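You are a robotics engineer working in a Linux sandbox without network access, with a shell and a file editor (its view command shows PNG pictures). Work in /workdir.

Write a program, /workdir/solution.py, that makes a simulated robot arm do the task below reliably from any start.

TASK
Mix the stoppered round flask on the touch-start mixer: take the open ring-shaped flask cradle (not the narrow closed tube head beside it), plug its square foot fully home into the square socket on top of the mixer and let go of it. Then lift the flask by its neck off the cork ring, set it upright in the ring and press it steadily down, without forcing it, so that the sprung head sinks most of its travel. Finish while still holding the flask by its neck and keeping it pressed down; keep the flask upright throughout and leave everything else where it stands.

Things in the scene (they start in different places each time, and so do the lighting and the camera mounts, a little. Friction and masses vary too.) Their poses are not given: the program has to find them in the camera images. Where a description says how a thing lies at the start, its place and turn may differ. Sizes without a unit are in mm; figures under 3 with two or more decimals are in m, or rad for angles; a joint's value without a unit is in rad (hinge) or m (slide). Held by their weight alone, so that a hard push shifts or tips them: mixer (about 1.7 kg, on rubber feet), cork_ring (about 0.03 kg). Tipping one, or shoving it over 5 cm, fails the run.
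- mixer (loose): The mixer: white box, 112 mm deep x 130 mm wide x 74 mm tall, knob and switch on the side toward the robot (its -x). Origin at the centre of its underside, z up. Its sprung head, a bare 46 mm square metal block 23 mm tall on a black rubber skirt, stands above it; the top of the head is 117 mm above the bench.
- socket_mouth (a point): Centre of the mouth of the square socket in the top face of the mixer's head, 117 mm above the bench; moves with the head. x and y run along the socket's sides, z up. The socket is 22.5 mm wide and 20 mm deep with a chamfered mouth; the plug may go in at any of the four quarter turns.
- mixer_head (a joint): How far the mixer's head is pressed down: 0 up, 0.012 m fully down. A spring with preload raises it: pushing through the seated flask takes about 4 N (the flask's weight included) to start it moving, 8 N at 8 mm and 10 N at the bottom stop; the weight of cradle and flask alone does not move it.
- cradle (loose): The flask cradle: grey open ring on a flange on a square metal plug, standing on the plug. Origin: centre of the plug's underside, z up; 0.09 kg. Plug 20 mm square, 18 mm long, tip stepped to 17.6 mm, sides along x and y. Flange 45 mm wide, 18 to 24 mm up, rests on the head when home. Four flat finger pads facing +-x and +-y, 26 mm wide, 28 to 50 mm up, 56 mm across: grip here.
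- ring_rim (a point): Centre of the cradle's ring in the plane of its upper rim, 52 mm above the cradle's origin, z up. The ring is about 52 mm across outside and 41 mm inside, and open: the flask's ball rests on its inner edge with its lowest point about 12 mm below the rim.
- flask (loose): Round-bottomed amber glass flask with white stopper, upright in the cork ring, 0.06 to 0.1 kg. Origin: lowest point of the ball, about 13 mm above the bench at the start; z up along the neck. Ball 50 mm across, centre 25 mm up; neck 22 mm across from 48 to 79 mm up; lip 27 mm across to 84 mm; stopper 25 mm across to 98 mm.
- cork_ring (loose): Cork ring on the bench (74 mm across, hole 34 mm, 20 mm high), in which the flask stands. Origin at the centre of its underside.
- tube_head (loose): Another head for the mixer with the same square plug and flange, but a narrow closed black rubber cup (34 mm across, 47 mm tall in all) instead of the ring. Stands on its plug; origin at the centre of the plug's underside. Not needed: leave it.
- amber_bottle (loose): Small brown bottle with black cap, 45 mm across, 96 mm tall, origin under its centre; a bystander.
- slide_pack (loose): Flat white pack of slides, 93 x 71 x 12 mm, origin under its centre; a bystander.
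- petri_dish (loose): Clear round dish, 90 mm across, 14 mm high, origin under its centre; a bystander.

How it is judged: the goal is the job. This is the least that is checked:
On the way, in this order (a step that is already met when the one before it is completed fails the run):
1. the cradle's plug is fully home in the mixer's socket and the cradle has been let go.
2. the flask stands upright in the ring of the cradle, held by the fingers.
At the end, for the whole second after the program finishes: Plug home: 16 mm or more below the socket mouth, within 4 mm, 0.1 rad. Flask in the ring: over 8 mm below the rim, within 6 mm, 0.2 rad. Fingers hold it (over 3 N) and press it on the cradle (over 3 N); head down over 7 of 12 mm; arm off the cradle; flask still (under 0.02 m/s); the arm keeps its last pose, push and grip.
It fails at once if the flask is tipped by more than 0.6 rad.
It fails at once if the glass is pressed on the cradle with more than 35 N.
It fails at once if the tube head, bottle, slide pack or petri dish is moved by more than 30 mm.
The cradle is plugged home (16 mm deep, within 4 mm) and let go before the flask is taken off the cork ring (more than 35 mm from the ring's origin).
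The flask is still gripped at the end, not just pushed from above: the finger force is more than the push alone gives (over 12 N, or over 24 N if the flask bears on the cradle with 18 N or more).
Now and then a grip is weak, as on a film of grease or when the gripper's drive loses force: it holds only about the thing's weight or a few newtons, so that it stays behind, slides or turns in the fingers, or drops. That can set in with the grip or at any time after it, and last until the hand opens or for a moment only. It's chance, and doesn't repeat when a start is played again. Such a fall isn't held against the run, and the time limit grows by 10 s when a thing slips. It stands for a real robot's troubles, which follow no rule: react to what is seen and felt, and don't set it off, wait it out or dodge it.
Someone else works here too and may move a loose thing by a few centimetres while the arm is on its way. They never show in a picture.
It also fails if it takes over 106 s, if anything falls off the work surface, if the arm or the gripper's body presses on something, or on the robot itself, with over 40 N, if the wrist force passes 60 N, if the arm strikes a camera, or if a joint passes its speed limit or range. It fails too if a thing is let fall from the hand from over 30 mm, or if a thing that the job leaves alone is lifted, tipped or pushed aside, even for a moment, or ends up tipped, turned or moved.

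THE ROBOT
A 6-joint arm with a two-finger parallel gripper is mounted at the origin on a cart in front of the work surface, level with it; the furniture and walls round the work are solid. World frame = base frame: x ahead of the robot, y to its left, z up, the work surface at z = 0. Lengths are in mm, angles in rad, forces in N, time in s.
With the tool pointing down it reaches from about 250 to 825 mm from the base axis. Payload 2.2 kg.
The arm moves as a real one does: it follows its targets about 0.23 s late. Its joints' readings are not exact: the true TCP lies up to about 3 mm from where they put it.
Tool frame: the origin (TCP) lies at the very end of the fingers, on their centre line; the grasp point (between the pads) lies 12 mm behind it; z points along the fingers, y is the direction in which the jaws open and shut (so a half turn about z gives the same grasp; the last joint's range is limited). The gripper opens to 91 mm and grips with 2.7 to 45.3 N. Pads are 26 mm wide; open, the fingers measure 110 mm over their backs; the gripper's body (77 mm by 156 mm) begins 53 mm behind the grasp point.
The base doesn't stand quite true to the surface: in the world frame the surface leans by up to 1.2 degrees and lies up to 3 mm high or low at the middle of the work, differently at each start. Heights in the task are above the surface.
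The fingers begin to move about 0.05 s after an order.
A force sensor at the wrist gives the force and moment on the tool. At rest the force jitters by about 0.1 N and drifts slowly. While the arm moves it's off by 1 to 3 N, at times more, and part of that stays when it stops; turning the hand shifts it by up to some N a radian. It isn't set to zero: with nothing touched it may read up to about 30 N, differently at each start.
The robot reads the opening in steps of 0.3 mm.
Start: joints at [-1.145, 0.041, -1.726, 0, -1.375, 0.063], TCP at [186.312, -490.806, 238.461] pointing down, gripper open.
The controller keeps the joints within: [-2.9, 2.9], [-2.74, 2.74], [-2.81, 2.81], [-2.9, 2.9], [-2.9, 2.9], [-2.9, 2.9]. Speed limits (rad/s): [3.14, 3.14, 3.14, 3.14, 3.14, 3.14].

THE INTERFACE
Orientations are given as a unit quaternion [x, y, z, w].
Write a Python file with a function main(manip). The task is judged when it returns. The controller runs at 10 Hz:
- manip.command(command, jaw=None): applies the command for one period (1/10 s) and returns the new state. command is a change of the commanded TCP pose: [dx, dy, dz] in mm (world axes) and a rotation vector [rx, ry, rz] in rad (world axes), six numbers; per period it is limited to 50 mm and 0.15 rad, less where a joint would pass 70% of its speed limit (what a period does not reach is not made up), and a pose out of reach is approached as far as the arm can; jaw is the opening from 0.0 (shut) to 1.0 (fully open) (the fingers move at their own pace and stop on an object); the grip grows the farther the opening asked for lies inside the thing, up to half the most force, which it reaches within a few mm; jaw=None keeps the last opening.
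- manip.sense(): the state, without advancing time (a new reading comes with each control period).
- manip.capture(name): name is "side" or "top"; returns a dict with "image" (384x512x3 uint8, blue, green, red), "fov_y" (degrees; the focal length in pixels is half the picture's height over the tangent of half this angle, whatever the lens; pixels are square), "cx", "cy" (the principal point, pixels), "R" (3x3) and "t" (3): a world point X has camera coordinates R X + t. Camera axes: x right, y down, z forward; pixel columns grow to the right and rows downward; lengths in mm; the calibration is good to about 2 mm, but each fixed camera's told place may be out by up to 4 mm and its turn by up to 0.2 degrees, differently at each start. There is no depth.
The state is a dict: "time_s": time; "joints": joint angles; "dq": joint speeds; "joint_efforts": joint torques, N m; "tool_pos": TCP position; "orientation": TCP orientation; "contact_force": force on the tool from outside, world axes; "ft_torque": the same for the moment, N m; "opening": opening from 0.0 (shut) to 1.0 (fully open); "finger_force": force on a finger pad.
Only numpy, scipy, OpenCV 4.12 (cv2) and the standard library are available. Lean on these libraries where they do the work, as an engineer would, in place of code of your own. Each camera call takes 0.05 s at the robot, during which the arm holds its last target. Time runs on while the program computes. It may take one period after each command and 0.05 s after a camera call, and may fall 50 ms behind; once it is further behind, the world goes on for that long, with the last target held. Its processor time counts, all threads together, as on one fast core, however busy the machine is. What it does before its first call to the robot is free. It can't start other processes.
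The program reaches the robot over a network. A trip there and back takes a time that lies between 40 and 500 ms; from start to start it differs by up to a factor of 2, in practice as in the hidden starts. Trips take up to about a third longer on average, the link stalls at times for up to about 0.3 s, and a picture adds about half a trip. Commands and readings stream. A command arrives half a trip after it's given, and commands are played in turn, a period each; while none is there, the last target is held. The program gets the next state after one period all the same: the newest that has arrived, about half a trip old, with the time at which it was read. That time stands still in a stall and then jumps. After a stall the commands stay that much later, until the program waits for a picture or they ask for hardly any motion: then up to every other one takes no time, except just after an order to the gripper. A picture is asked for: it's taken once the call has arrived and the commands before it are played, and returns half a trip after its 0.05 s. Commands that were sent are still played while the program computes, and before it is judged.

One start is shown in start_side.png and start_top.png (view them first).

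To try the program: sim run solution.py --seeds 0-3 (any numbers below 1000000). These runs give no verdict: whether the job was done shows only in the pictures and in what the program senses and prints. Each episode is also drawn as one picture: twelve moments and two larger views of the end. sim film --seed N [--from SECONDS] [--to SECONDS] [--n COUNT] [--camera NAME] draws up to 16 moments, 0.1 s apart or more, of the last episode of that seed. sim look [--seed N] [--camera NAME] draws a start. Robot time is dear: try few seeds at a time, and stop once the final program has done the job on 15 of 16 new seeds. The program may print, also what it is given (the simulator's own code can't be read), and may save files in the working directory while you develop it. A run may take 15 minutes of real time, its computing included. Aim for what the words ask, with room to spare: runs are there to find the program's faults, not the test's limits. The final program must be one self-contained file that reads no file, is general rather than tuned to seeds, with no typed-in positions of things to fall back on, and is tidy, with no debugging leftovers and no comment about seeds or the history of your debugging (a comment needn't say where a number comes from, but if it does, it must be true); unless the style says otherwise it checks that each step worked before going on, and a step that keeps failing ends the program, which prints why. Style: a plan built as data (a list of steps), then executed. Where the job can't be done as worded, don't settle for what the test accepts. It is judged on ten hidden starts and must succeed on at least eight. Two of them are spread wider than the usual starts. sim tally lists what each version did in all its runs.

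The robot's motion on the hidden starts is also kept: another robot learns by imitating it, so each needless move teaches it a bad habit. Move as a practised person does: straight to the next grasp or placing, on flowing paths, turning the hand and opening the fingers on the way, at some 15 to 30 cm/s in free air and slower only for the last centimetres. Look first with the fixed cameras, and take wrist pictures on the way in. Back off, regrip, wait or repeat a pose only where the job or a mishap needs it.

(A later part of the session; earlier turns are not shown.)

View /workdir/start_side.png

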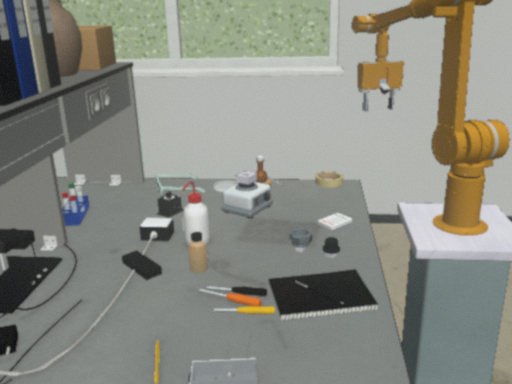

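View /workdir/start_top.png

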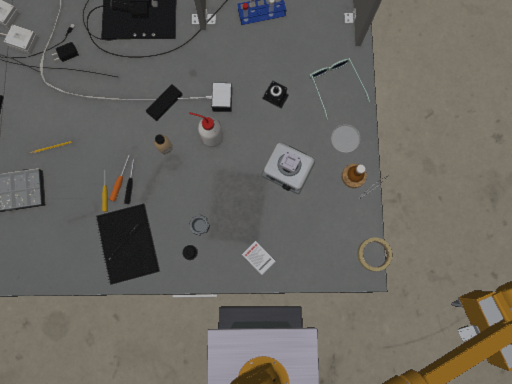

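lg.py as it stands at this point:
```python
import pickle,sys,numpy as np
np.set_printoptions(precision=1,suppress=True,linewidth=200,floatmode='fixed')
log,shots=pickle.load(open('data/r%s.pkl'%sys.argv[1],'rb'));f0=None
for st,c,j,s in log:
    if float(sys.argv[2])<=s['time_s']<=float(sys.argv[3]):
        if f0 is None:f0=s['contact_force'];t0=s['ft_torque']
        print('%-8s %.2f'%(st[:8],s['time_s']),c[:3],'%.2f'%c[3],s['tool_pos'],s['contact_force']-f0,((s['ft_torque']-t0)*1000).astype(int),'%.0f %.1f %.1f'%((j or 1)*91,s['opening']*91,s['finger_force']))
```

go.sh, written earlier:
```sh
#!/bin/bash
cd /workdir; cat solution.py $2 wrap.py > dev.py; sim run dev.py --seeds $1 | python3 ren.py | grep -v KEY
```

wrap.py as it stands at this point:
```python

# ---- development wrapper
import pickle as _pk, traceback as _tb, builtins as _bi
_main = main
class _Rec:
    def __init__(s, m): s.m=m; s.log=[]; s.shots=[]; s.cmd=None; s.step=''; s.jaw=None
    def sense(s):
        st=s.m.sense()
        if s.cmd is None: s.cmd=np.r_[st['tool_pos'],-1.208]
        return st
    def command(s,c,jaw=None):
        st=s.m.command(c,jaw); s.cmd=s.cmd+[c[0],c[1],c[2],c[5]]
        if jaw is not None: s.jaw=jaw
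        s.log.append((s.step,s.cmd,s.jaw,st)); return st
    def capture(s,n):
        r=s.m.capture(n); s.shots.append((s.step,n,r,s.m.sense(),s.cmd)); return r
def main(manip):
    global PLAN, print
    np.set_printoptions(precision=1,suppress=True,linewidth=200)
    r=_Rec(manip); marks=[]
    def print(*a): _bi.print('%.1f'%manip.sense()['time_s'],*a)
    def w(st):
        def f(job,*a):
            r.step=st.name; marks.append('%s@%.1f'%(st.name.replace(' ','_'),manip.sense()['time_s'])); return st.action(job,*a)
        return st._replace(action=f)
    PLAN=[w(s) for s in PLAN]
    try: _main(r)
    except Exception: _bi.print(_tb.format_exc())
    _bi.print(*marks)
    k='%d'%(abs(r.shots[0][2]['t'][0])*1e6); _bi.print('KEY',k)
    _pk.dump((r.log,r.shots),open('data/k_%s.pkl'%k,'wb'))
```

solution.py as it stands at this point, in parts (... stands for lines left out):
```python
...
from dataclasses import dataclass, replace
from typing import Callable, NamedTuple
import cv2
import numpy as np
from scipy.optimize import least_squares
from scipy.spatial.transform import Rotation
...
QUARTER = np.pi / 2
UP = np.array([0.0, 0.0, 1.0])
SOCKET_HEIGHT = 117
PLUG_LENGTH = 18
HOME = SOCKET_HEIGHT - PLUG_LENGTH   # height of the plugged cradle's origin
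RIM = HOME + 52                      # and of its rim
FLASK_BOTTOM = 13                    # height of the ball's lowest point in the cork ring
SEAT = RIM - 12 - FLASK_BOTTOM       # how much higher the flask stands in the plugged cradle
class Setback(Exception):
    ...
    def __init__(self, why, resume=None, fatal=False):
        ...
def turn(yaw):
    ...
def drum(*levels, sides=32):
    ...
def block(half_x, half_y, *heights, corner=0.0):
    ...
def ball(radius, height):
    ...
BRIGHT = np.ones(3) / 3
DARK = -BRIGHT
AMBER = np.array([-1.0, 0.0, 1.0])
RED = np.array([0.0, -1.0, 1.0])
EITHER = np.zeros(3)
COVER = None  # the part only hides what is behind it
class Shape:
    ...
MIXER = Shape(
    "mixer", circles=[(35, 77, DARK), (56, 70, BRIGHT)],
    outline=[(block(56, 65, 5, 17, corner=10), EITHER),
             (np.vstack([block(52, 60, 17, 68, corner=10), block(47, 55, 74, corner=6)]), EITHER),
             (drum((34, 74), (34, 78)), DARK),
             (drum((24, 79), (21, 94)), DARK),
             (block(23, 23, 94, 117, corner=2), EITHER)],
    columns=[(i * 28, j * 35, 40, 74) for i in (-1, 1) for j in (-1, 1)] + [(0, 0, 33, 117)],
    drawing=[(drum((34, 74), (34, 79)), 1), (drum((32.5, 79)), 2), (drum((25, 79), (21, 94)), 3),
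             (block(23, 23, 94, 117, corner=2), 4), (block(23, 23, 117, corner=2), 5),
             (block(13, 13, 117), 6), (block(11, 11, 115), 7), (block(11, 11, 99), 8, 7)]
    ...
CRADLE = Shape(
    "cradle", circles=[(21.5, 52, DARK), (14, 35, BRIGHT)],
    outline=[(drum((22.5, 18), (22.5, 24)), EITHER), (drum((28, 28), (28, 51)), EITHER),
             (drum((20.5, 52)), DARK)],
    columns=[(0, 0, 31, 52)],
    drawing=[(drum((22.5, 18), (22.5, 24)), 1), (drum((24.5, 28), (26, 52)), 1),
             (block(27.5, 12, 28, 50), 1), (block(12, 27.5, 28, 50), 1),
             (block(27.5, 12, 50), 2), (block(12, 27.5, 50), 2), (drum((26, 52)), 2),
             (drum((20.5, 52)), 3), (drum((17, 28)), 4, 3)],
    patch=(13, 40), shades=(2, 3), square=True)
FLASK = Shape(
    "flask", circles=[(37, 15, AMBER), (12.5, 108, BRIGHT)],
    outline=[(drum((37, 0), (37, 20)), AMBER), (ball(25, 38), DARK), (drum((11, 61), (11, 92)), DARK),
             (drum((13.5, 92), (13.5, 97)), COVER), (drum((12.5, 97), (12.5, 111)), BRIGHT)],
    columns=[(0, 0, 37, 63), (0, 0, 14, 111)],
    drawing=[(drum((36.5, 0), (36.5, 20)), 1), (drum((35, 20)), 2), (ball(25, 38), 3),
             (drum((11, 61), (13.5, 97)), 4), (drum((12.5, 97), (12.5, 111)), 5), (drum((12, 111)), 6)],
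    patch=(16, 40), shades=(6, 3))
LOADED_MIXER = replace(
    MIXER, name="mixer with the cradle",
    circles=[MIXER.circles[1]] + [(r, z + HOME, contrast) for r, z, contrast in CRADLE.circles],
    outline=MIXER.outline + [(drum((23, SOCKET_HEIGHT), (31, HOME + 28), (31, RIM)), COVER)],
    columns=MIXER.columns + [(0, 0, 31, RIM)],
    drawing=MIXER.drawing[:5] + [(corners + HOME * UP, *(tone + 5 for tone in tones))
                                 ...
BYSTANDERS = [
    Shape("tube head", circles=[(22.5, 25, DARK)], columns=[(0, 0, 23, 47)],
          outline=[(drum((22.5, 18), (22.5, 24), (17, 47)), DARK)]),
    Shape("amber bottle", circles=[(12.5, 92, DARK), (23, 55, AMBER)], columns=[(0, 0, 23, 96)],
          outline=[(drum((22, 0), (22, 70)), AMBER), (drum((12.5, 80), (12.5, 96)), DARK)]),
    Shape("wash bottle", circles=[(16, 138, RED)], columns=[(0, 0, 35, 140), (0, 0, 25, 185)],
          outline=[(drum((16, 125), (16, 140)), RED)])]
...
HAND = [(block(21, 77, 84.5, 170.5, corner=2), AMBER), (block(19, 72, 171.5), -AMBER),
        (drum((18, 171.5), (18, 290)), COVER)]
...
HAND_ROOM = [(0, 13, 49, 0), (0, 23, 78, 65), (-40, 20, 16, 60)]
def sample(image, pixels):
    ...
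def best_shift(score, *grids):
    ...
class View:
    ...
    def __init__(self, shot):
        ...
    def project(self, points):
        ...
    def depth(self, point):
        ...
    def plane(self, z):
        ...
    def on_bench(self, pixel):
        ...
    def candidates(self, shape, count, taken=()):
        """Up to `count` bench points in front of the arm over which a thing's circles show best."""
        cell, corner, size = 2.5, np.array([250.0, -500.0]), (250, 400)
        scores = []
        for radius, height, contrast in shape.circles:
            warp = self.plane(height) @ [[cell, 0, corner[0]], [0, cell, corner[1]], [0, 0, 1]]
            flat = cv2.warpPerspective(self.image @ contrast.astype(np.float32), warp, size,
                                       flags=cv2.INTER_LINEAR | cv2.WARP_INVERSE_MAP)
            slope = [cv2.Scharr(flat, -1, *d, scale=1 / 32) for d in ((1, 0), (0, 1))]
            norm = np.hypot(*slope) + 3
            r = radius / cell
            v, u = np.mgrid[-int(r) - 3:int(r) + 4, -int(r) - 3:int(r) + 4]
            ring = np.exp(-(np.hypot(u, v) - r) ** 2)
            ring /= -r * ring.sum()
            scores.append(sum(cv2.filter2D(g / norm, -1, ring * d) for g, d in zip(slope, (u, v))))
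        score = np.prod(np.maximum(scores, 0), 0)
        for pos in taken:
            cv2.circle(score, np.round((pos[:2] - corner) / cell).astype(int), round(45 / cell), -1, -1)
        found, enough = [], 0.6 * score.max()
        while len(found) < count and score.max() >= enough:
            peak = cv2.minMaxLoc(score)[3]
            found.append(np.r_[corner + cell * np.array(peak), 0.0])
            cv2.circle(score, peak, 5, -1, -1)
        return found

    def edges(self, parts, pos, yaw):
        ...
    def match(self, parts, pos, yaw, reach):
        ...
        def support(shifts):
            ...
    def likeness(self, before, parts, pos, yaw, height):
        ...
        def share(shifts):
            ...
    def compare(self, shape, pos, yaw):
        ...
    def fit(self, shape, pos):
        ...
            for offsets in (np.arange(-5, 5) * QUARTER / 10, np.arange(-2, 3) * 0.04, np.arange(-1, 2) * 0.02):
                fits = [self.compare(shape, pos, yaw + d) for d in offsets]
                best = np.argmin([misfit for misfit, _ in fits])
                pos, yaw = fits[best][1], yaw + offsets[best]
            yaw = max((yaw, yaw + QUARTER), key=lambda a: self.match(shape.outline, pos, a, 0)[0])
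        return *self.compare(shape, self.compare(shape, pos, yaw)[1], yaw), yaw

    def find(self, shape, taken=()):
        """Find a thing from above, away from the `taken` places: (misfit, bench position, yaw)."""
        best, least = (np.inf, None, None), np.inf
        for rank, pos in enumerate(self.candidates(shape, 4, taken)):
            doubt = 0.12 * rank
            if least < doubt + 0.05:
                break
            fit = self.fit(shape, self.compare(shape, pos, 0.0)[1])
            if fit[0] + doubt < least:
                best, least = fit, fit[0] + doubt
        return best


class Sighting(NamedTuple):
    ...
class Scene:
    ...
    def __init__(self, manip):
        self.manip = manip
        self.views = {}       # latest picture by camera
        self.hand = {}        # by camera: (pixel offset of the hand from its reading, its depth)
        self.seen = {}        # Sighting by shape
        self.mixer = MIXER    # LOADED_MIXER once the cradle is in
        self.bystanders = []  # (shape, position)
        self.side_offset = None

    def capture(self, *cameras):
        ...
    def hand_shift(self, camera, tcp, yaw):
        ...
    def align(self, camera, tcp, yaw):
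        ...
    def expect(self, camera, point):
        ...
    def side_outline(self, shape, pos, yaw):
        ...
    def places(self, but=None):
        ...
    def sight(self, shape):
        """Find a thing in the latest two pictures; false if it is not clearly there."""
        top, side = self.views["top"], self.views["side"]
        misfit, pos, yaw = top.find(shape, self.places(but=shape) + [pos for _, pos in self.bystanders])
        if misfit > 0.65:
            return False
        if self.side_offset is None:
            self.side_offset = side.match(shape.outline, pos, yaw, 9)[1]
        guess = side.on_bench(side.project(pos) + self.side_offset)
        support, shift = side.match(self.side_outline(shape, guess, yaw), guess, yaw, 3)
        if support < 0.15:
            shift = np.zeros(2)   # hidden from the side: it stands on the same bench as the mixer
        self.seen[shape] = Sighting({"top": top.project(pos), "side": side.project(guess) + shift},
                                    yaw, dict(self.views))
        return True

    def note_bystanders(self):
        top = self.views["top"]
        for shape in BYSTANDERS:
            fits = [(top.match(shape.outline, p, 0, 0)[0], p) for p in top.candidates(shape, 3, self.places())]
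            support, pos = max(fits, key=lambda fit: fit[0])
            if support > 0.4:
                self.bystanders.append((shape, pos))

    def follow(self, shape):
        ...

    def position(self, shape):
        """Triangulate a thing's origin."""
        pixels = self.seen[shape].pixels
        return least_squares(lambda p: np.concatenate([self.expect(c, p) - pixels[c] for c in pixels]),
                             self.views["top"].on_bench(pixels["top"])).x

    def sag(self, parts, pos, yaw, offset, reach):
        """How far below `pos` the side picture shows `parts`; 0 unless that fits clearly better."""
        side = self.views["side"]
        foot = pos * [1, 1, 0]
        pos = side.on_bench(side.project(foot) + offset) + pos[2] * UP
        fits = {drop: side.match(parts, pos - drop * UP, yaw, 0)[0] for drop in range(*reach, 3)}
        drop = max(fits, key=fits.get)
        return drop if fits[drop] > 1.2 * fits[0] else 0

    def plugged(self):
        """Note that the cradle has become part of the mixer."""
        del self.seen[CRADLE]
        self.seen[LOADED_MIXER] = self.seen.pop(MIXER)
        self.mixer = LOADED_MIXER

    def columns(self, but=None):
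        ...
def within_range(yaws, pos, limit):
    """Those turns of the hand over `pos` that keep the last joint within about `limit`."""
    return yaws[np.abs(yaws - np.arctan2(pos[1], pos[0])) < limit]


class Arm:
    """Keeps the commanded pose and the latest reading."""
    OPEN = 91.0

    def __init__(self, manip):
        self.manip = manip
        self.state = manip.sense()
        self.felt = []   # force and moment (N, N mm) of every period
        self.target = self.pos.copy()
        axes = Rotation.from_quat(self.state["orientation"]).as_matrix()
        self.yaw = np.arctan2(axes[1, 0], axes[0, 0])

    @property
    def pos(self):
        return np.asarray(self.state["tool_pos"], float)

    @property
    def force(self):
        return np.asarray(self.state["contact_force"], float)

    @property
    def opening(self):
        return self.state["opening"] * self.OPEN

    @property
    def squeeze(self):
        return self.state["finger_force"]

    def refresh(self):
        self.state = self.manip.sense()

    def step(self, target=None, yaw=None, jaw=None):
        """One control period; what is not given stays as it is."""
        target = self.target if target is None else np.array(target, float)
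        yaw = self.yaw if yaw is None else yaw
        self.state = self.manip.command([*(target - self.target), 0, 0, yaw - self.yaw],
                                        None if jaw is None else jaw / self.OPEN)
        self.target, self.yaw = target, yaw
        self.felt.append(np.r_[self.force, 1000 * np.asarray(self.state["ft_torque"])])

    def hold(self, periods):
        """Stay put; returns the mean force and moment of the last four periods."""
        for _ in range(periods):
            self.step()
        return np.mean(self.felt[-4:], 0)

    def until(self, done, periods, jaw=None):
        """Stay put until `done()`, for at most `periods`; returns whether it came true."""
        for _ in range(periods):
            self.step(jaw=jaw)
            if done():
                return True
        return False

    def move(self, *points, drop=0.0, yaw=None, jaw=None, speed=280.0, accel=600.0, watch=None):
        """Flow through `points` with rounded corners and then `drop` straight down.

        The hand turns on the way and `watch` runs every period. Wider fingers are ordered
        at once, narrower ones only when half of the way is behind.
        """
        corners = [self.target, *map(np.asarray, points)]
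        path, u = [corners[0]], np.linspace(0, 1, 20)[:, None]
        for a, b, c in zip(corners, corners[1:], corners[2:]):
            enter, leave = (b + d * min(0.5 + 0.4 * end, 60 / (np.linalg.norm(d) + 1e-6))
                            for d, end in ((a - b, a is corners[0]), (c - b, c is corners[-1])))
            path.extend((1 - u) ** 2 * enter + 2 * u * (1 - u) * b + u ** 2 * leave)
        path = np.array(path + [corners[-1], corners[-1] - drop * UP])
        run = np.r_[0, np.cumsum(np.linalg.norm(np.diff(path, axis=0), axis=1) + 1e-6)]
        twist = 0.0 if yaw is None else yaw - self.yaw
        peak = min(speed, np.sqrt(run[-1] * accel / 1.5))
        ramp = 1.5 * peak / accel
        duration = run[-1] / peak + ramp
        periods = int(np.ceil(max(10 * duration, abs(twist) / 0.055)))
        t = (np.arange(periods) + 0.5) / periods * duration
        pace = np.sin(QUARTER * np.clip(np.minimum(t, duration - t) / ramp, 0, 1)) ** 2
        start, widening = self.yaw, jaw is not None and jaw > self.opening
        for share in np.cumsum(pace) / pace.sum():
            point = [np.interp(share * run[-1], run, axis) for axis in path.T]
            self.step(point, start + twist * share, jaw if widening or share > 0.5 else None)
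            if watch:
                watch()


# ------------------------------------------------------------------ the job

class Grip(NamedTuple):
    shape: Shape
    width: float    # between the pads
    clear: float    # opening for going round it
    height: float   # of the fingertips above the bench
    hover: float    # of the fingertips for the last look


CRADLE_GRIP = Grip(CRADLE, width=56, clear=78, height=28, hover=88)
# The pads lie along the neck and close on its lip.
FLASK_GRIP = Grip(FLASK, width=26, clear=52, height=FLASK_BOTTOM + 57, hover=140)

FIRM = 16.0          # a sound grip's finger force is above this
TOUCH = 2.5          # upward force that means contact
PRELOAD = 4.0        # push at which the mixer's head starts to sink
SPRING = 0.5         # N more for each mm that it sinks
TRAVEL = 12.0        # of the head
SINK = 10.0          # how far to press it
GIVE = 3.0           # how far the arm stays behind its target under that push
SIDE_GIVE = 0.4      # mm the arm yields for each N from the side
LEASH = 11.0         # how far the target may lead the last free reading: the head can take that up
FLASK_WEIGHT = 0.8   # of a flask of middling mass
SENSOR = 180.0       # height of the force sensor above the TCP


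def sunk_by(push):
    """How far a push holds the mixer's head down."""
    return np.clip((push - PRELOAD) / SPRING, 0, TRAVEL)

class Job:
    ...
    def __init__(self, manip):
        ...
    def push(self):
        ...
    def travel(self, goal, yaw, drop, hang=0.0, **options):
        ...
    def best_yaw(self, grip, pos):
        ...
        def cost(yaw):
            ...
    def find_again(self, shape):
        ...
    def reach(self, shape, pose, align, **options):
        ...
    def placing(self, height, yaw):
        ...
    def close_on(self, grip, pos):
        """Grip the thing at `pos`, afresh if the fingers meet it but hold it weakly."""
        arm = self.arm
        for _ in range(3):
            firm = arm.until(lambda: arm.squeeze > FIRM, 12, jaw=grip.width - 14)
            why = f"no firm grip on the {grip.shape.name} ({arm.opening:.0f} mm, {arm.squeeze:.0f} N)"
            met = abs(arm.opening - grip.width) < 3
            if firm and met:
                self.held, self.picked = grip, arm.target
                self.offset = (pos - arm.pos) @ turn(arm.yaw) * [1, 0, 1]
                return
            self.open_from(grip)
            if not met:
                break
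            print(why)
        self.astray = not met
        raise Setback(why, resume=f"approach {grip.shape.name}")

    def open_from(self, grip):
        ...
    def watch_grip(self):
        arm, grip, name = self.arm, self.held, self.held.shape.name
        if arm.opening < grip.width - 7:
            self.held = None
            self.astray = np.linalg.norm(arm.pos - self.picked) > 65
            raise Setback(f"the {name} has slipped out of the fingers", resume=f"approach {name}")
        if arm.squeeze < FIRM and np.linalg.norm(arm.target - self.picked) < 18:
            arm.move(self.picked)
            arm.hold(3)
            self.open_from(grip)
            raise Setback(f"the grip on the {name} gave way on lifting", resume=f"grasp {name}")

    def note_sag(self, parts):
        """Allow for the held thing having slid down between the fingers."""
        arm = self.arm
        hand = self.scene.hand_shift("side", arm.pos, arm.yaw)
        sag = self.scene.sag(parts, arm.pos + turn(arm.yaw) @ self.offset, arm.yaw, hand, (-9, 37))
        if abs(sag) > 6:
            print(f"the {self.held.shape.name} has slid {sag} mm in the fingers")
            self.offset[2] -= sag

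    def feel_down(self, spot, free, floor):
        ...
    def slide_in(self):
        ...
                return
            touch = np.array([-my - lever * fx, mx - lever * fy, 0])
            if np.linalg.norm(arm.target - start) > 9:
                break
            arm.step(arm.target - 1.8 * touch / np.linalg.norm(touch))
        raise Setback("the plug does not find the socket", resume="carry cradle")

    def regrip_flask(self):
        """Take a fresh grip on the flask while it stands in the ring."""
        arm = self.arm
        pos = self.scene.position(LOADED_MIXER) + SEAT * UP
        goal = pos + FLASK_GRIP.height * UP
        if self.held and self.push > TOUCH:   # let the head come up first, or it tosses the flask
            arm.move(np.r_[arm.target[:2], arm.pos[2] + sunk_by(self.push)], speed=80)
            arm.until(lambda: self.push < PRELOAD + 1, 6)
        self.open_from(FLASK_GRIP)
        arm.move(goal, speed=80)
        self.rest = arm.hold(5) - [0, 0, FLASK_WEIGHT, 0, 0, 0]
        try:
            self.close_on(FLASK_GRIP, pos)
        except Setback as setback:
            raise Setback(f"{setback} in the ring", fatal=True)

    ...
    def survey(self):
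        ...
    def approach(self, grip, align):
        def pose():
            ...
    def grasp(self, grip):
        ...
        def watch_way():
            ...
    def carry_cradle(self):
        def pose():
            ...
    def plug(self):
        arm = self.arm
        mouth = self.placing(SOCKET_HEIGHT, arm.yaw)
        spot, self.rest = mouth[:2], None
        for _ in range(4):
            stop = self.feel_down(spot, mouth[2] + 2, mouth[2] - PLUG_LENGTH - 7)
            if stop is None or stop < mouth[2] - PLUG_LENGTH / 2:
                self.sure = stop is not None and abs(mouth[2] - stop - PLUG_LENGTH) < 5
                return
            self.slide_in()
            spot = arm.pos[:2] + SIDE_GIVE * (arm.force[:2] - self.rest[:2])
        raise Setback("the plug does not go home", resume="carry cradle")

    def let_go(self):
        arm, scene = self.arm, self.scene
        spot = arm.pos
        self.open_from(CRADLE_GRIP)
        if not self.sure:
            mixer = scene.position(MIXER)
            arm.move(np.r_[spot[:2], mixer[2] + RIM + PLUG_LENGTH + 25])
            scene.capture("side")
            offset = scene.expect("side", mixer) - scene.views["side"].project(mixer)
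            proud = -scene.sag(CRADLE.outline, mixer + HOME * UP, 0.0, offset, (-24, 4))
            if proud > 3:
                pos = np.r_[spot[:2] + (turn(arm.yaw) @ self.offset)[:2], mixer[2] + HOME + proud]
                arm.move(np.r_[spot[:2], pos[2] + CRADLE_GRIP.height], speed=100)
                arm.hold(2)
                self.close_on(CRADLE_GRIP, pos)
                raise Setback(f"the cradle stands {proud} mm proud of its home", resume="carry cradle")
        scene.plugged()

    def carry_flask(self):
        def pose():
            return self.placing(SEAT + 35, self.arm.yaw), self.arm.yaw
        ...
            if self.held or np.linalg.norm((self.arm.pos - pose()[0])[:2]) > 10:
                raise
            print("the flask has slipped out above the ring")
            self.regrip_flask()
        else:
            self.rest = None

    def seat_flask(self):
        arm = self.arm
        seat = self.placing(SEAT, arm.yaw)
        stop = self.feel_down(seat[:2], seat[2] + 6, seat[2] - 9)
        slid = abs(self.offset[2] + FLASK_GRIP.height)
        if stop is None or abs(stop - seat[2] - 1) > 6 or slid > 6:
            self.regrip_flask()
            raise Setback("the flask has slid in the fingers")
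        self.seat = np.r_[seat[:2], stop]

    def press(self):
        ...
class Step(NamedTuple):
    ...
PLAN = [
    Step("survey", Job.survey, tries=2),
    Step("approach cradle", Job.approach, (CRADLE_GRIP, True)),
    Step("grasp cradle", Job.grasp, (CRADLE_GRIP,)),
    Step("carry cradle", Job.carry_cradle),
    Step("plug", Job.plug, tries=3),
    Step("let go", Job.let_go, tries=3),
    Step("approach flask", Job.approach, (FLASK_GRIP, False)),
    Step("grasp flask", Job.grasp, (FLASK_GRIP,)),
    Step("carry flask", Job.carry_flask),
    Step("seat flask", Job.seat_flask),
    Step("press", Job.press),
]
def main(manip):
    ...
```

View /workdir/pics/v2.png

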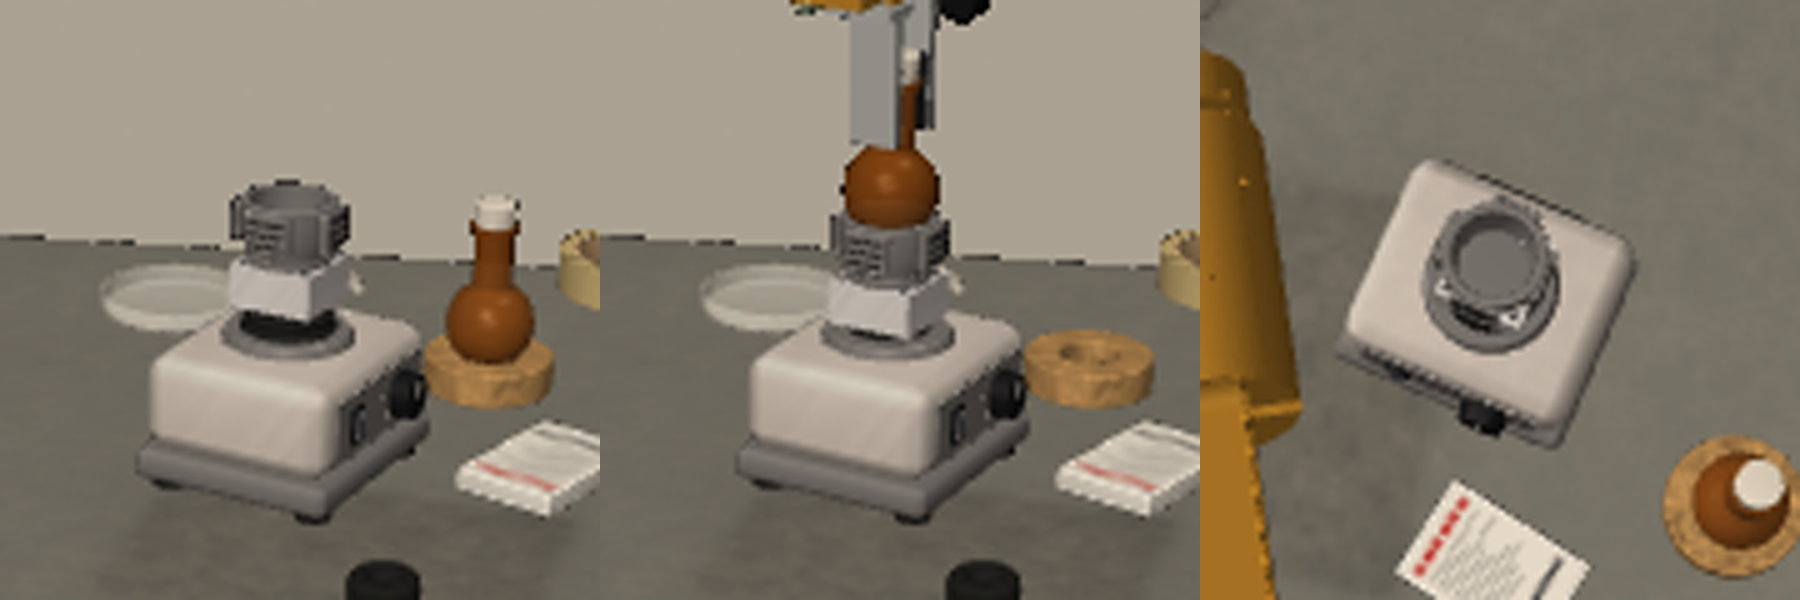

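```bash
cd /workdir && python3 - <<'E'
s=open('solution.py').read()
def r(a,b):
    global s
    assert s.count(a)==1,a
    s=s.replace(a,b)
def between(a,b,new):
    global s
    i=s.index(a);j=s.index(b,i);s=s[:i]+new+s[j:]
r('''"""Up to `count` bench points in front of the arm over which a thing's circles show best."""''',
  '''"""The `count` places, not `taken`, where a thing's circles show best: (clearness, bench point)."""''')
r('''        found, enough = [], 0.6 * score.max()
        while len(found) < count and score.max() >= enough:
            peak = cv2.minMaxLoc(score)[3]
            found.append(np.r_[corner + cell * np.array(peak), 0.0])
''','''        found = []
        for _ in range(count):
            _, clearness, _, peak = cv2.minMaxLoc(score)
            found.append((clearness, np.r_[corner + cell * np.array(peak), 0.0]))
''')
r('''    def find(self, shape, taken=()):
        """Find a thing from above, away from the `taken` places: (misfit, bench position, yaw)."""
''','''    def find(self, shape, places):
        """The best fit of a thing at one of `places`, likeliest first: (misfit, bench position, yaw)."""
''')
r("enumerate(self.candidates(shape, 4, taken))","enumerate(places)")
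r('''        misfit, pos, yaw = top.find(shape, self.places(but=shape) + [pos for _, pos in self.bystanders])
''','''        candidates = top.candidates(shape, 4, self.places(but=shape) + [pos for _, pos in self.bystanders])
        enough = 0.7 * self.clearness.setdefault(shape, candidates[0][0])
        misfit, pos, yaw = top.find(shape, [pos for clearness, pos in candidates if clearness >= enough])
''')
r("for p in top.candidates(shape, 3, self.places())","for _, p in top.candidates(shape, 3, self.places())")
r('''        self.mixer = MIXER    #''','''        self.clearness = {}   # by shape: how well its circles showed at first sight
        self.mixer = MIXER    #''')
between("    def sag(self","    def plugged",'''    def sag(self, parts, pos, yaw, offset):
        """How far below `pos` the side picture shows `parts`; 0 unless that fits clearly better."""
        side = self.views["side"]
        pos = side.on_bench(side.project(pos * [1, 1, 0]) + offset) + pos[2] * UP
        fits = {drop: side.match(parts, pos - drop * UP, yaw, 0)[0] for drop in range(-9, 37, 3)}
        drop = max(fits, key=fits.get)
        return drop if fits[drop] > 1.2 * fits[0] else 0

''')
r(", arm.yaw, hand, (-9, 37))",", arm.yaw, hand)")
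r('''    hover: float    # of the fingertips for the last look
''','''    hover: float    # of the fingertips for the last look
    landed: str     # the step that sees to it if it slips out right above the mixer
''')
r("height=28, hover=88)",'height=28, hover=88, landed="let go")')
r("hover=140)",'hover=140, landed="seat flask")')
r('''        if arm.opening < grip.width - 7:
            self.held = None
            self.astray''','''        if arm.opening < grip.width - 7:
            self.held = None
            if np.linalg.norm((arm.pos - self.scene.position(self.scene.mixer))[:2]) < 12:
                raise Setback(f"the {name} has slipped out above the mixer", resume=grip.landed)
            self.astray''')
r('''        arm, grip, name = self.arm, self.held, self.held.shape.name
''','''        """Raise a setback if the held thing is gone, or put it back if the grip fails at lift-off."""
        arm, grip, name = self.arm, self.held, self.held.shape.name
''')
r('''    def regrip_flask(self):''','''    def check_home(self):
        """Feel for the released cradle's rim with the fingertips; take it up again if it stands proud."""
        arm = self.arm
        rim = self.scene.position(MIXER) + RIM * UP
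        arm.move(np.r_[arm.target[:2], rim[2] + PLUG_LENGTH + 15])
        arm.until(lambda: arm.opening < RIM_JAW + 2, 12, jaw=RIM_JAW)
        self.rest = None
        stop = self.feel_down(rim[:2], rim[2] + PLUG_LENGTH + 4, rim[2] - 12)
        if stop is None or stop < rim[2] - 6:
            self.astray = True
            raise Setback("the cradle is not on the mixer", resume="approach cradle")
        arm.move(np.r_[rim[:2], stop + 10])
        proud = stop - rim[2]
        if proud > 6:
            pos = rim + (HOME - RIM + proud) * UP
            self.open_from(CRADLE_GRIP)
            arm.move(pos + CRADLE_GRIP.height * UP, speed=100)
            arm.hold(2)
            self.close_on(CRADLE_GRIP, pos)
            raise Setback(f"the cradle stands {proud:.0f} mm proud of its home", resume="carry cradle")

    def regrip_flask(self):''')
r('''SENSOR = 180.0 ''','''RIM_JAW = 38.0       # opening at which the fingertips land on the cradle's rim
SENSOR = 180.0 ''')
r('''PLUG_LENGTH - 7)
''','''PLUG_LENGTH - 7)
            self.watch_grip()
''')
between("    def let_go(self","    def seat_flask",'''    def let_go(self):
        self.open_from(CRADLE_GRIP)
        if not self.sure:
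            self.check_home()
        self.scene.plugged()

    def carry_flask(self):
        def pose():
            return self.placing(SEAT + 35, self.arm.yaw), self.arm.yaw

        self.reach(LOADED_MIXER, pose, False, hang=-self.offset[2] - FLASK_BOTTOM, watch=self.watch_grip)
        self.watch_grip()
        self.note_sag(FLASK.outline[1:3])
        self.rest = None

''')
r('''        arm = self.arm
        seat = self.placing(SEAT, arm.yaw)
''','''        arm = self.arm
        if not self.held:
            self.regrip_flask()
        seat = self.placing(SEAT, arm.yaw)
''')
open('solution.py','w').write(s)

w=open('wrap.py').read()
w=w.replace("r=s.m.capture(n); s.shots","r=s.m.capture(n); _pk.dump((s.log,s.shots),open('data/rlast.pkl','wb')) if 0 else 0; s.shots")
w=w.replace("    except Exception: _bi.print","    except BaseException: _bi.print")
open('wrap.py','w').write(w)
E
sed -n '/def close_on/,/def note_sag/p;/def plug(/,/def let_go/p' solution.py
```

```text
    def close_on(self, grip, pos):
        """Grip the thing at `pos`, afresh if the fingers meet it but hold it weakly."""
        arm = self.arm
        for _ in range(3):
            firm = arm.until(lambda: arm.squeeze > FIRM, 12, jaw=grip.width - 14)
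            why = f"no firm grip on the {grip.shape.name} ({arm.opening:.0f} mm, {arm.squeeze:.0f} N)"
            met = abs(arm.opening - grip.width) < 3
            if firm and met:
                self.held, self.picked = grip, arm.target
                self.offset = (pos - arm.pos) @ turn(arm.yaw) * [1, 0, 1]
                return
            self.open_from(grip)
            if not met:
                break
            print(why)
        self.astray = not met
        raise Setback(why, resume=f"approach {grip.shape.name}")

    def open_from(self, grip):
        if not self.arm.until(lambda: self.arm.opening > grip.width + 3, 15, jaw=grip.clear):
            raise Setback("the fingers do not open")
        self.held = None

    def watch_grip(self):
        """Raise a setback if the held thing is gone, or put it back if the grip fails at lift-off."""
        arm, grip, name = self.arm, self.held, self.held.shape.name
        if arm.opening < grip.width - 7:
            self.held = None
            if np.linalg.norm((arm.pos - self.scene.position(self.scene.mixer))[:2]) < 12:
                raise Setback(f"the {name} has slipped out above the mixer", resume=grip.landed)
            self.astray = np.linalg.norm(arm.pos - self.picked) > 65
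            raise Setback(f"the {name} has slipped out of the fingers", resume=f"approach {name}")
        if arm.squeeze < FIRM and np.linalg.norm(arm.target - self.picked) < 18:
            arm.move(self.picked)
            arm.hold(3)
            self.open_from(grip)
            raise Setback(f"the grip on the {name} gave way on lifting", resume=f"grasp {name}")

    def note_sag(self, parts):
    def plug(self):
        arm = self.arm
        mouth = self.placing(SOCKET_HEIGHT, arm.yaw)
        spot, self.rest = mouth[:2], None
        for _ in range(4):
            stop = self.feel_down(spot, mouth[2] + 2, mouth[2] - PLUG_LENGTH - 7)
            self.watch_grip()
            if stop is None or stop < mouth[2] - PLUG_LENGTH / 2:
                self.sure = stop is not None and abs(mouth[2] - stop - PLUG_LENGTH) < 5
                return
            self.slide_in()
            spot = arm.pos[:2] + SIDE_GIVE * (arm.force[:2] - self.rest[:2])
        raise Setback("the plug does not go home", resume="carry cradle")

    def let_go(self):
```

```bash
cd /workdir && python3 - <<'E'
s=open('solution.py').read()
def r(a,b):
    global s
    assert s.count(a)==1,a
    s=s.replace(a,b)
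r('''        if arm.opening < grip.width - 7:
            self.held = None
            if np.linalg.norm((arm.pos - self.scene.position(self.scene.mixer))[:2]) < 12:
''','''        if arm.opening < grip.width - 7:
            self.held = None
            if self.over_mixer():
''')
r("np.linalg.norm(arm.target - self.picked) < 18:","np.linalg.norm(arm.target - self.picked) < 18 and not self.over_mixer():")
r('''    def watch_grip(self):''','''    def over_mixer(self):
        return np.linalg.norm((self.arm.pos - self.scene.position(self.scene.mixer))[:2]) < 12

    def watch_grip(self):''')
open('solution.py','w').write(s)
E
cat f4.py > f6.py; cat >> f6.py <<'E'
def _dropc(j):
    j.arm.step(j.arm.target-20*UP); j.arm.hold(4); j.arm.step(jaw=j.arm.opening+4); j.arm.hold(3); j.arm.step(jaw=j.held.width-14);j.arm.hold(6)
    fd=j.feel_down
    def f(*a):
        r=fd(*a); print('feel',r,a[1:]); return r
    j.feel_down=f
def _fakeproud(j):
    p=j.scene.position
    def f(shape):
        del j.scene.position; return p(shape)-10*UP
    j.scene.position=f
_inject({'plug':[_dropc],'let go':[_fakeproud]})
E
./go.sh 24 f6.py; python3 lg.py 24 11 60 | awk 'NR%3==0' | cut -c1-110
```

```text
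seed 24: ran (39.75 s, 0.17 s of it while the program computed)
  peaks (forces smoothed over 0.04 s; joint_speed as a share of its limit): {'wrist_N': 24.12, 'joint_speed': 0.23}; upsets: ['cradle was moved 35 mm at 3.5 s']
  printed:
    5.6 the cradle has moved by 35 mm
    9.7 carry cradle: the grip on the cradle gave way on lifting
    14.2 INJECT plug
    16.5 feel 150.59884164189154 (np.float64(148.1238606202732), np.float64(121.1238606202732))
    21.1 feel 132.9630895272798 (np.float64(148.1238606202732), np.float64(121.1238606202732))
    21.1 INJECT let go
    28.0 INJECT seat flask
    29.1 feel 223.13837292338576 (np.float64(203.24179365332787), np.float64(188.24179365332787))
    32.2 seat flask: the flask has slid in the fingers
    33.0 feel None (np.float64(203.15741740053792), np.float64(188.15741740053792))
    34.8 seat flask: the flask has slid in the fingers
    35.7 feel 196.70992607391378 (np.float64(202.91711721102047), np.float64(187.91711721102047))
    38.2 done: the flask is held pressed down in the cradle
    survey@0.0 approach_cradle@0.8 grasp_cradle@6.6 carry_cradle@8.3 grasp_cradle@9.7 carry_cradle@10.6 plug@14.2 let_go@21.1 approach_flask@21.6 grasp_flask@23.7 carry_flask@25.5 seat_flask@28.0 seat_flask@32.2 seat_flask@34.8 press@35.7
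seed 24 drawn, picture: /workdir/pics/film_50_24.png
1 run
carry cr 11.18 [469.1 176.8  99.8] -0.29 [469.3 176.4  35.5] [ 0.4  0.0 -0.5] [-14 -36 -10] 42 55.7 22.6
carry cr 11.51 [469.4 176.3 180.3] -0.23 [467.8 175.7  68.3] [-0.0 -0.2 -1.1] [-12 -15  -2] 42 55.7 22.6
carry cr 11.81 [494.6 128.7 229.7] -0.18 [469.1 176.3 138.0] [ 0.4 -1.4 -1.7] [-24   2   3] 42 55.7 22.6
carry cr 12.06 [532.7  56.9 229.9] -0.13 [476.6 164.3 199.9] [-0.6 -0.5 -1.0] [43  4  8] 42 55.7 22.6
carry cr 12.41 [570.7 -14.9 229.9] -0.07 [513.7  94.6 231.7] [-0.6  0.4 -1.0] [-26  -1  -2] 42 55.7 22.6
carry cr 12.70 [608.4 -85.8 226.4] -0.02 [550.2  25.6 233.4] [ 0.0 -0.5 -0.2] [-32 -21   2] 42 55.7 22.6
carry cr 12.97 [ 620.0 -107.8  185.2] 0.01 [584.0 -38.0 233.6] [-0.1  1.1 -1.4] [-28  -4   0] 42 55.7 22.6
carry cr 13.31 [ 620.0 -107.8  174.9] 0.02 [614.3 -99.3 209.4] [-0.3 -1.3 -1.7] [-87   5  -2] 42 55.7 22.6
plug     14.35 [ 620.0 -107.8  154.9] 0.02 [ 620.1 -108.1  175.8] [ 0.7 -0.1 -1.0] [-31   6   6] 42 55.7 22.6
plug     14.63 [ 620.0 -107.8  154.9] 0.02 [ 620.9 -108.2  171.3] [-0.1 -0.0 -0.5] [-38 -14   0] 42 55.7 22.6
plug     14.95 [ 620.0 -107.8  154.9] 0.02 [ 619.9 -108.1  156.5] [ 0.5 -0.2 -1.1] [-54 -16   5] 60 55.7 22.6
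plug     15.24 [ 620.0 -107.8  154.9] 0.02 [ 620.4 -108.2  156.2] [ 0.9 -0.3 -0.3] [-59   5  -3] 42 59.7 0.1
plug     15.56 [ 620.0 -107.8  154.9] 0.02 [ 620.4 -108.2  156.2] [ 0.7 -0.4  0.1] [-53  15  -7] 42 56.3 22.5
plug     15.83 [ 620.0 -107.8  154.9] 0.02 [ 620.3 -108.2  156.1] [ 1.4 -0.5  2.8] [ -24 -116    1] 42 56.3 22
plug     16.10 [ 619.9 -110.6  141.0] 0.02 [ 620.3 -108.2  156.1] [ 1.2 -0.7  2.7] [ -21 -135    1] 42 56.3 22
plug     16.40 [ 619.9 -110.6  137.6] 0.02 [ 620.5 -109.8  150.6] [0.6 0.2 6.8] [159  36   8] 42 56.3 22.7
plug     16.74 [ 619.9 -110.6  137.4] 0.02 [ 621.1 -110.9  143.4] [-2.3  0.7 16.2] [406 604  31] 42 56.3 23.2
plug     17.06 [ 619.9 -110.6  137.4] 0.02 [ 621.5 -111.0  143.2] [-4.1  1.0 19.4] [ 502 1025   22] 42 56.3 23
plug     17.34 [ 619.9 -110.6  137.4] 0.02 [ 621.5 -111.0  143.2] [-4.3  1.6 19.6] [ 621 1055   22] 42 56.3 23
plug     17.65 [ 620.2 -112.4  137.4] 0.02 [ 621.5 -111.0  143.2] [-4.2  1.6 19.7] [ 625 1043   25] 42 56.3 23
plug     17.94 [ 620.2 -112.4  137.4] 0.02 [ 621.3 -112.1  142.8] [-3.2  2.2 21.4] [743 864  17] 42 56.3 23.4
plug     18.24 [ 620.2 -112.4  137.4] 0.02 [ 621.0 -112.9  142.0] [-3.8  1.7 18.4] [336 828  22] 42 56.3 23.0
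plug     18.56 [ 618.8 -111.4  137.4] 0.02 [ 621.0 -112.9  142.0] [-3.7  1.8 18.3] [339 825  17] 42 56.3 23.0
plug     18.82 [ 618.8 -111.4  137.4] 0.02 [ 620.9 -112.9  141.7] [-3.8  1.5 24.0] [338 844  21] 42 56.3 23.2
plug     19.15 [ 618.8 -111.4  137.4] 0.02 [ 618.5 -113.0  137.0] [ 1.4 -0.6  3.9] [-187 -141   -2] 42 56.0 22
plug     19.44 [ 618.8 -109.6  137.4] 0.02 [ 618.5 -113.0  137.0] [ 1.5 -0.4  3.9] [-190 -170   19] 42 56.0 22
plug     19.73 [ 618.8 -109.6  137.4] 0.02 [ 618.5 -112.6  137.0] [ 0.7 -1.6  3.9] [-396    7    3] 42 56.0 22
plug     20.03 [ 618.8 -109.6  137.4] 0.02 [ 618.8 -111.0  137.5] [ 0.1 -3.6  0.6] [-804   92  -20] 42 56.0 22
plug     20.35 [ 618.4 -112.2  128.0] 0.02 [ 618.9 -110.9  137.7] [ 0.6 -5.8 -2.0] [-1245    33   -40] 42 56.0
plug     20.62 [ 618.4 -112.2  126.5] 0.02 [ 618.8 -110.9  136.2] [-1.0 -5.2  4.1] [-1211   259   -42] 42 56.0
plug     20.95 [ 618.4 -112.2  123.9] 0.02 [ 619.1 -110.9  133.0] [-1.4 -4.5  5.8] [-1044   439   -42] 42 56.0
let go   21.12 [ 618.4 -112.2  123.4] 0.02 [ 619.2 -110.9  132.1] [-1.5 -3.8  6.3] [-991  434  -33] 78 56.0 22
let go   21.55 [ 618.4 -112.2  123.4] 0.02 [ 619.4 -109.9  128.6] [ 1.1 -0.8  0.5] [-61 -19 -11] 78 59.0 0.0
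approach 21.82 [ 618.3 -112.3  133.6] 0.02 [ 618.5 -109.5  124.4] [ 1.0 -0.0 -0.3] [-22   3  -3] 78 77.7 0.0
approach 22.15 [ 590.0 -117.4  176.1] 0.02 [ 618.2 -111.4  123.8] [ 0.8  0.2 -0.2] [-35  11 -11] 78 78.0 0.0
approach 22.45 [ 511.4 -131.6  181.0] 0.02 [ 614.0 -112.2  129.5] [ 1.0 -0.2 -1.6] [-27 -12  -6] 52 78.0 0.0
approach 22.75 [ 456.2 -141.6  151.3] 0.02 [ 592.7 -119.2  176.7] [ 1.8  0.2 -0.1] [-43 -40 -17] 52 78.0 0.0
approach 23.05 [ 453.6 -142.1  128.8] 0.02 [ 518.3 -132.5  185.5] [0.8 0.5 0.1] [-37  21  -1] 52 55.1 0.0
grasp fl 23.85 [ 453.6 -142.1  125.7] 0.02 [ 454.5 -142.6  131.4] [ 0.9 -0.1 -0.3] [-34   6 -11] 52 52.0 0.0
grasp fl 24.16 [ 453.6 -142.1   98.5] 0.02 [ 454.0 -142.7  129.0] [ 0.4 -0.2 -0.5] [-37   5   2] 52 52.0 0.0
grasp fl 24.45 [ 453.6 -142.1   71.3] 0.02 [ 454.1 -142.7  114.9] [ 1.2 -0.2  0.2] [-31 -16   5] 52 52.0 0.0
grasp fl 24.75 [ 453.6 -142.1   68.5] 0.02 [ 453.5 -142.6   84.5] [ 0.7 -0.7 -0.3] [-30  -3  17] 52 52.0 0.0
grasp fl 25.07 [ 453.6 -142.1   68.5] 0.02 [ 453.7 -142.6   70.7] [ 1.0 -0.4 -0.3] [-45 -23  -4] 12 52.0 0.0
grasp fl 25.38 [ 453.6 -142.1   68.5] 0.02 [ 453.8 -142.7   69.6] [ 0.8 -0.0 -0.3] [-60   0   4] 12 30.9 0.0
carry fl 25.68 [ 453.6 -142.1   71.7] 0.02 [ 453.8 -142.6   69.4] [0.7 0.2 0.3] [ 79 -11   3] 12 24.8 23.4
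carry fl 25.98 [ 453.6 -142.1  112.2] 0.02 [ 453.8 -142.6   69.4] [0.8 0.3 0.6] [63 -7  6] 12 24.8 23.4
carry fl 26.27 [ 453.6 -142.1  191.2] 0.02 [ 448.7 -141.4   84.1] [-0.5 -0.3 -2.5] [-41  11 -20] 12 24.8 23.4
carry fl 26.54 [ 487.7 -135.6  258.7] 0.02 [ 451.7 -142.2  139.3] [ 0.5 -0.2 -1.2] [-42  -4  -7] 12 24.8 23.4
carry fl 26.88 [ 568.2 -120.4  262.1] 0.02 [ 463.3 -142.6  226.2] [ 0.9 -0.2 -0.6] [-50  59  -6] 12 24.8 23.4
carry fl 27.18 [ 618.3 -110.9  242.9] 0.02 [ 525.6 -132.1  261.8] [ 0.5 -0.4 -1.3] [-59   6  -3] 12 24.8 23.4
carry fl 27.47 [ 619.7 -110.6  232.2] 0.02 [ 591.9 -119.6  257.3] [ 0.7 -0.0 -0.7] [-25 -70 -12] 12 24.8 23.3
seat fla 28.32 [ 619.7 -110.6  224.2] 0.02 [ 619.9 -110.9  233.1] [ 0.7  0.1 -1.1] [-42   0   4] 29 24.8 23.4
seat fla 28.59 [ 619.7 -110.6  219.2] 0.02 [ 622.9 -111.2  230.4] [ 0.9 -0.2  0.1] [-48  -8  14] 12 28.8 0.0
seat fla 28.90 [ 619.7 -110.6  210.6] 0.02 [ 621.0 -111.0  226.2] [0.6 0.0 3.3] [-58  16  17] 12 23.6 22.7
seat fla 29.12 [ 619.7 -110.6  210.6] 0.02 [ 620.8 -111.0  219.0] [ 0.8 -0.0  6.3] [-34 -25   0] 12 23.6 22.7
seat fla 29.49 [ 619.7 -110.6  222.6] 0.02 [ 621.2 -111.0  214.2] [ 0.8  0.6 10.2] [108  66 -12] 12 23.6 22.7
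seat fla 29.82 [ 619.7 -110.6  222.6] 0.02 [ 619.6 -110.8  214.3] [ 2.4 -0.0  7.9] [-104 -276  -15] 12 23.6 22
seat fla 30.12 [ 619.7 -110.6  222.6] 0.02 [ 619.2 -110.8  216.4] [ 2.2 -0.9  7.2] [-173 -297   21] 12 23.6 22
seat fla 30.41 [ 619.7 -110.6  222.6] 0.02 [ 619.2 -110.8  216.6] [ 2.1 -0.8  7.2] [-178 -256   -1] 52 23.9 10
seat fla 30.68 [ 619.7 -110.6  216.5] 0.02 [ 617.7 -110.6  216.3] [ 0.7 -0.3  0.0] [-32  -5  15] 52 49.3 0.0
seat fla 31.01 [ 619.6 -110.6  197.1] 0.02 [ 619.3 -110.8  220.8] [ 0.9 -0.3 -0.2] [-45  -8  11] 52 52.0 0.0
seat fla 31.32 [ 619.6 -110.6  196.2] 0.02 [ 621.8 -111.1  213.0] [ 0.7 -0.5 -0.1] [-50   8   0] 52 52.0 0.0
seat fla 31.62 [ 619.6 -110.6  196.2] 0.02 [ 619.9 -110.8  198.9] [ 0.7  0.1 -0.4] [-48   4  -6] 52 52.0 0.0
seat fla 31.92 [ 619.6 -110.6  196.2] 0.02 [ 619.8 -110.8  197.4] [ 0.8 -0.2 -0.3] [-48   5  -1] 12 51.7 0.0
seat fla 32.20 [ 619.6 -110.6  196.2] 0.02 [ 619.7 -110.8  197.2] [ 0.8 -0.0  0.1] [12  2 -4] 12 25.1 22.7
seat fla 32.52 [ 619.7 -110.6  189.2] 0.02 [ 619.7 -110.8  197.1] [ 0.6 -0.2  0.0] [-38  -6  -5] 12 26.0 2.2
seat fla 32.82 [ 619.7 -110.6  188.3] 0.02 [ 619.8 -110.8  192.2] [ 0.7 -0.4 -0.1] [-60  -3  -5] 12 26.0 2.2
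seat fla 33.12 [ 619.7 -110.6  188.2] 0.02 [ 619.9 -110.8  189.6] [ 0.6 -0.2  0.1] [-43   1  13] 52 26.0 2.2
seat fla 33.40 [ 619.7 -110.6  188.2] 0.02 [ 619.9 -110.8  189.0] [ 0.6 -0.1 -0.3] [-36 -18   6] 52 32.7 0.0
seat fla 33.70 [ 619.6 -110.6  196.2] 0.02 [ 619.9 -110.8  189.0] [ 0.7 -0.1 -0.1] [-51   5  -5] 52 51.7 0.0
seat fla 34.00 [ 619.6 -110.6  196.2] 0.02 [ 619.3 -110.8  189.0] [ 0.7 -0.6 -0.1] [-51  -7  -7] 52 52.0 0.0
seat fla 34.32 [ 619.6 -110.6  196.2] 0.02 [ 618.6 -111.0  193.6] [ 1.3 -0.6 -0.2] [-43 -21  -8] 12 52.0 0.0
seat fla 34.60 [ 619.6 -110.6  196.2] 0.02 [ 619.5 -111.1  196.5] [ 0.8 -0.2 -0.1] [-49 -19   0] 12 45.3 0.0
seat fla 34.92 [ 619.6 -110.6  192.1] 0.02 [ 619.6 -111.1  196.9] [ 0.6 -0.1 -0.5] [-23  -7 -15] 12 24.8 22.7
seat fla 35.23 [ 619.6 -110.6  188.4] 0.02 [ 619.6 -111.1  197.0] [ 0.7 -0.0 -0.6] [-30  13  -3] 12 24.8 22.7
seat fla 35.52 [ 619.6 -110.6  188.0] 0.02 [ 622.2 -111.4  197.0] [ 0.8 -0.3  0.7] [-24  66   7] 12 24.8 22.6
press    35.81 [ 619.6 -110.6  186.5] 0.02 [ 621.1 -111.3  192.1] [ 1.3 -0.3  5.3] [-91 -29   5] 12 24.8 22.7
press    36.10 [ 619.6 -110.6  183.7] 0.02 [ 621.0 -111.3  191.1] [ 1.0 -0.3  5.5] [-83 -15  -1] 12 24.8 22.6
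press    36.40 [ 619.6 -110.6  183.7] 0.02 [ 621.0 -111.3  188.4] [ 1.2 -0.1  6.9] [-38   6  -1] 12 24.8 22.6
press    36.72 [ 619.6 -110.6  183.7] 0.02 [ 621.1 -111.3  187.6] [ 0.7 -0.1  7.2] [-26  25   9] 12 24.8 22.6
press    37.01 [ 619.6 -110.6  183.7] 0.02 [ 621.1 -111.3  187.6] [0.7 0.1 7.2] [-14  28  -2] 12 24.8 22.6
press    37.31 [ 619.6 -110.6  182.0] 0.02 [ 621.1 -111.3  187.6] [ 0.8 -0.1  7.2] [-30  32  -3] 12 24.8 22.6
press    37.58 [ 619.6 -110.6  182.0] 0.02 [ 621.2 -111.3  186.6] [0.5 0.1 7.5] [ -4  50 -11] 12 24.8 22.6
press    37.90 [ 619.6 -110.6  182.0] 0.02 [ 621.2 -111.3  186.1] [ 0.6 -0.0  7.9] [ 0 59  0] 12 24.8 22.6
press    38.23 [ 619.6 -110.6  182.0] 0.02 [ 621.2 -111.3  186.1] [0.5 0.0 8.1] [ 4 57 -9] 12 24.8 22.6
```

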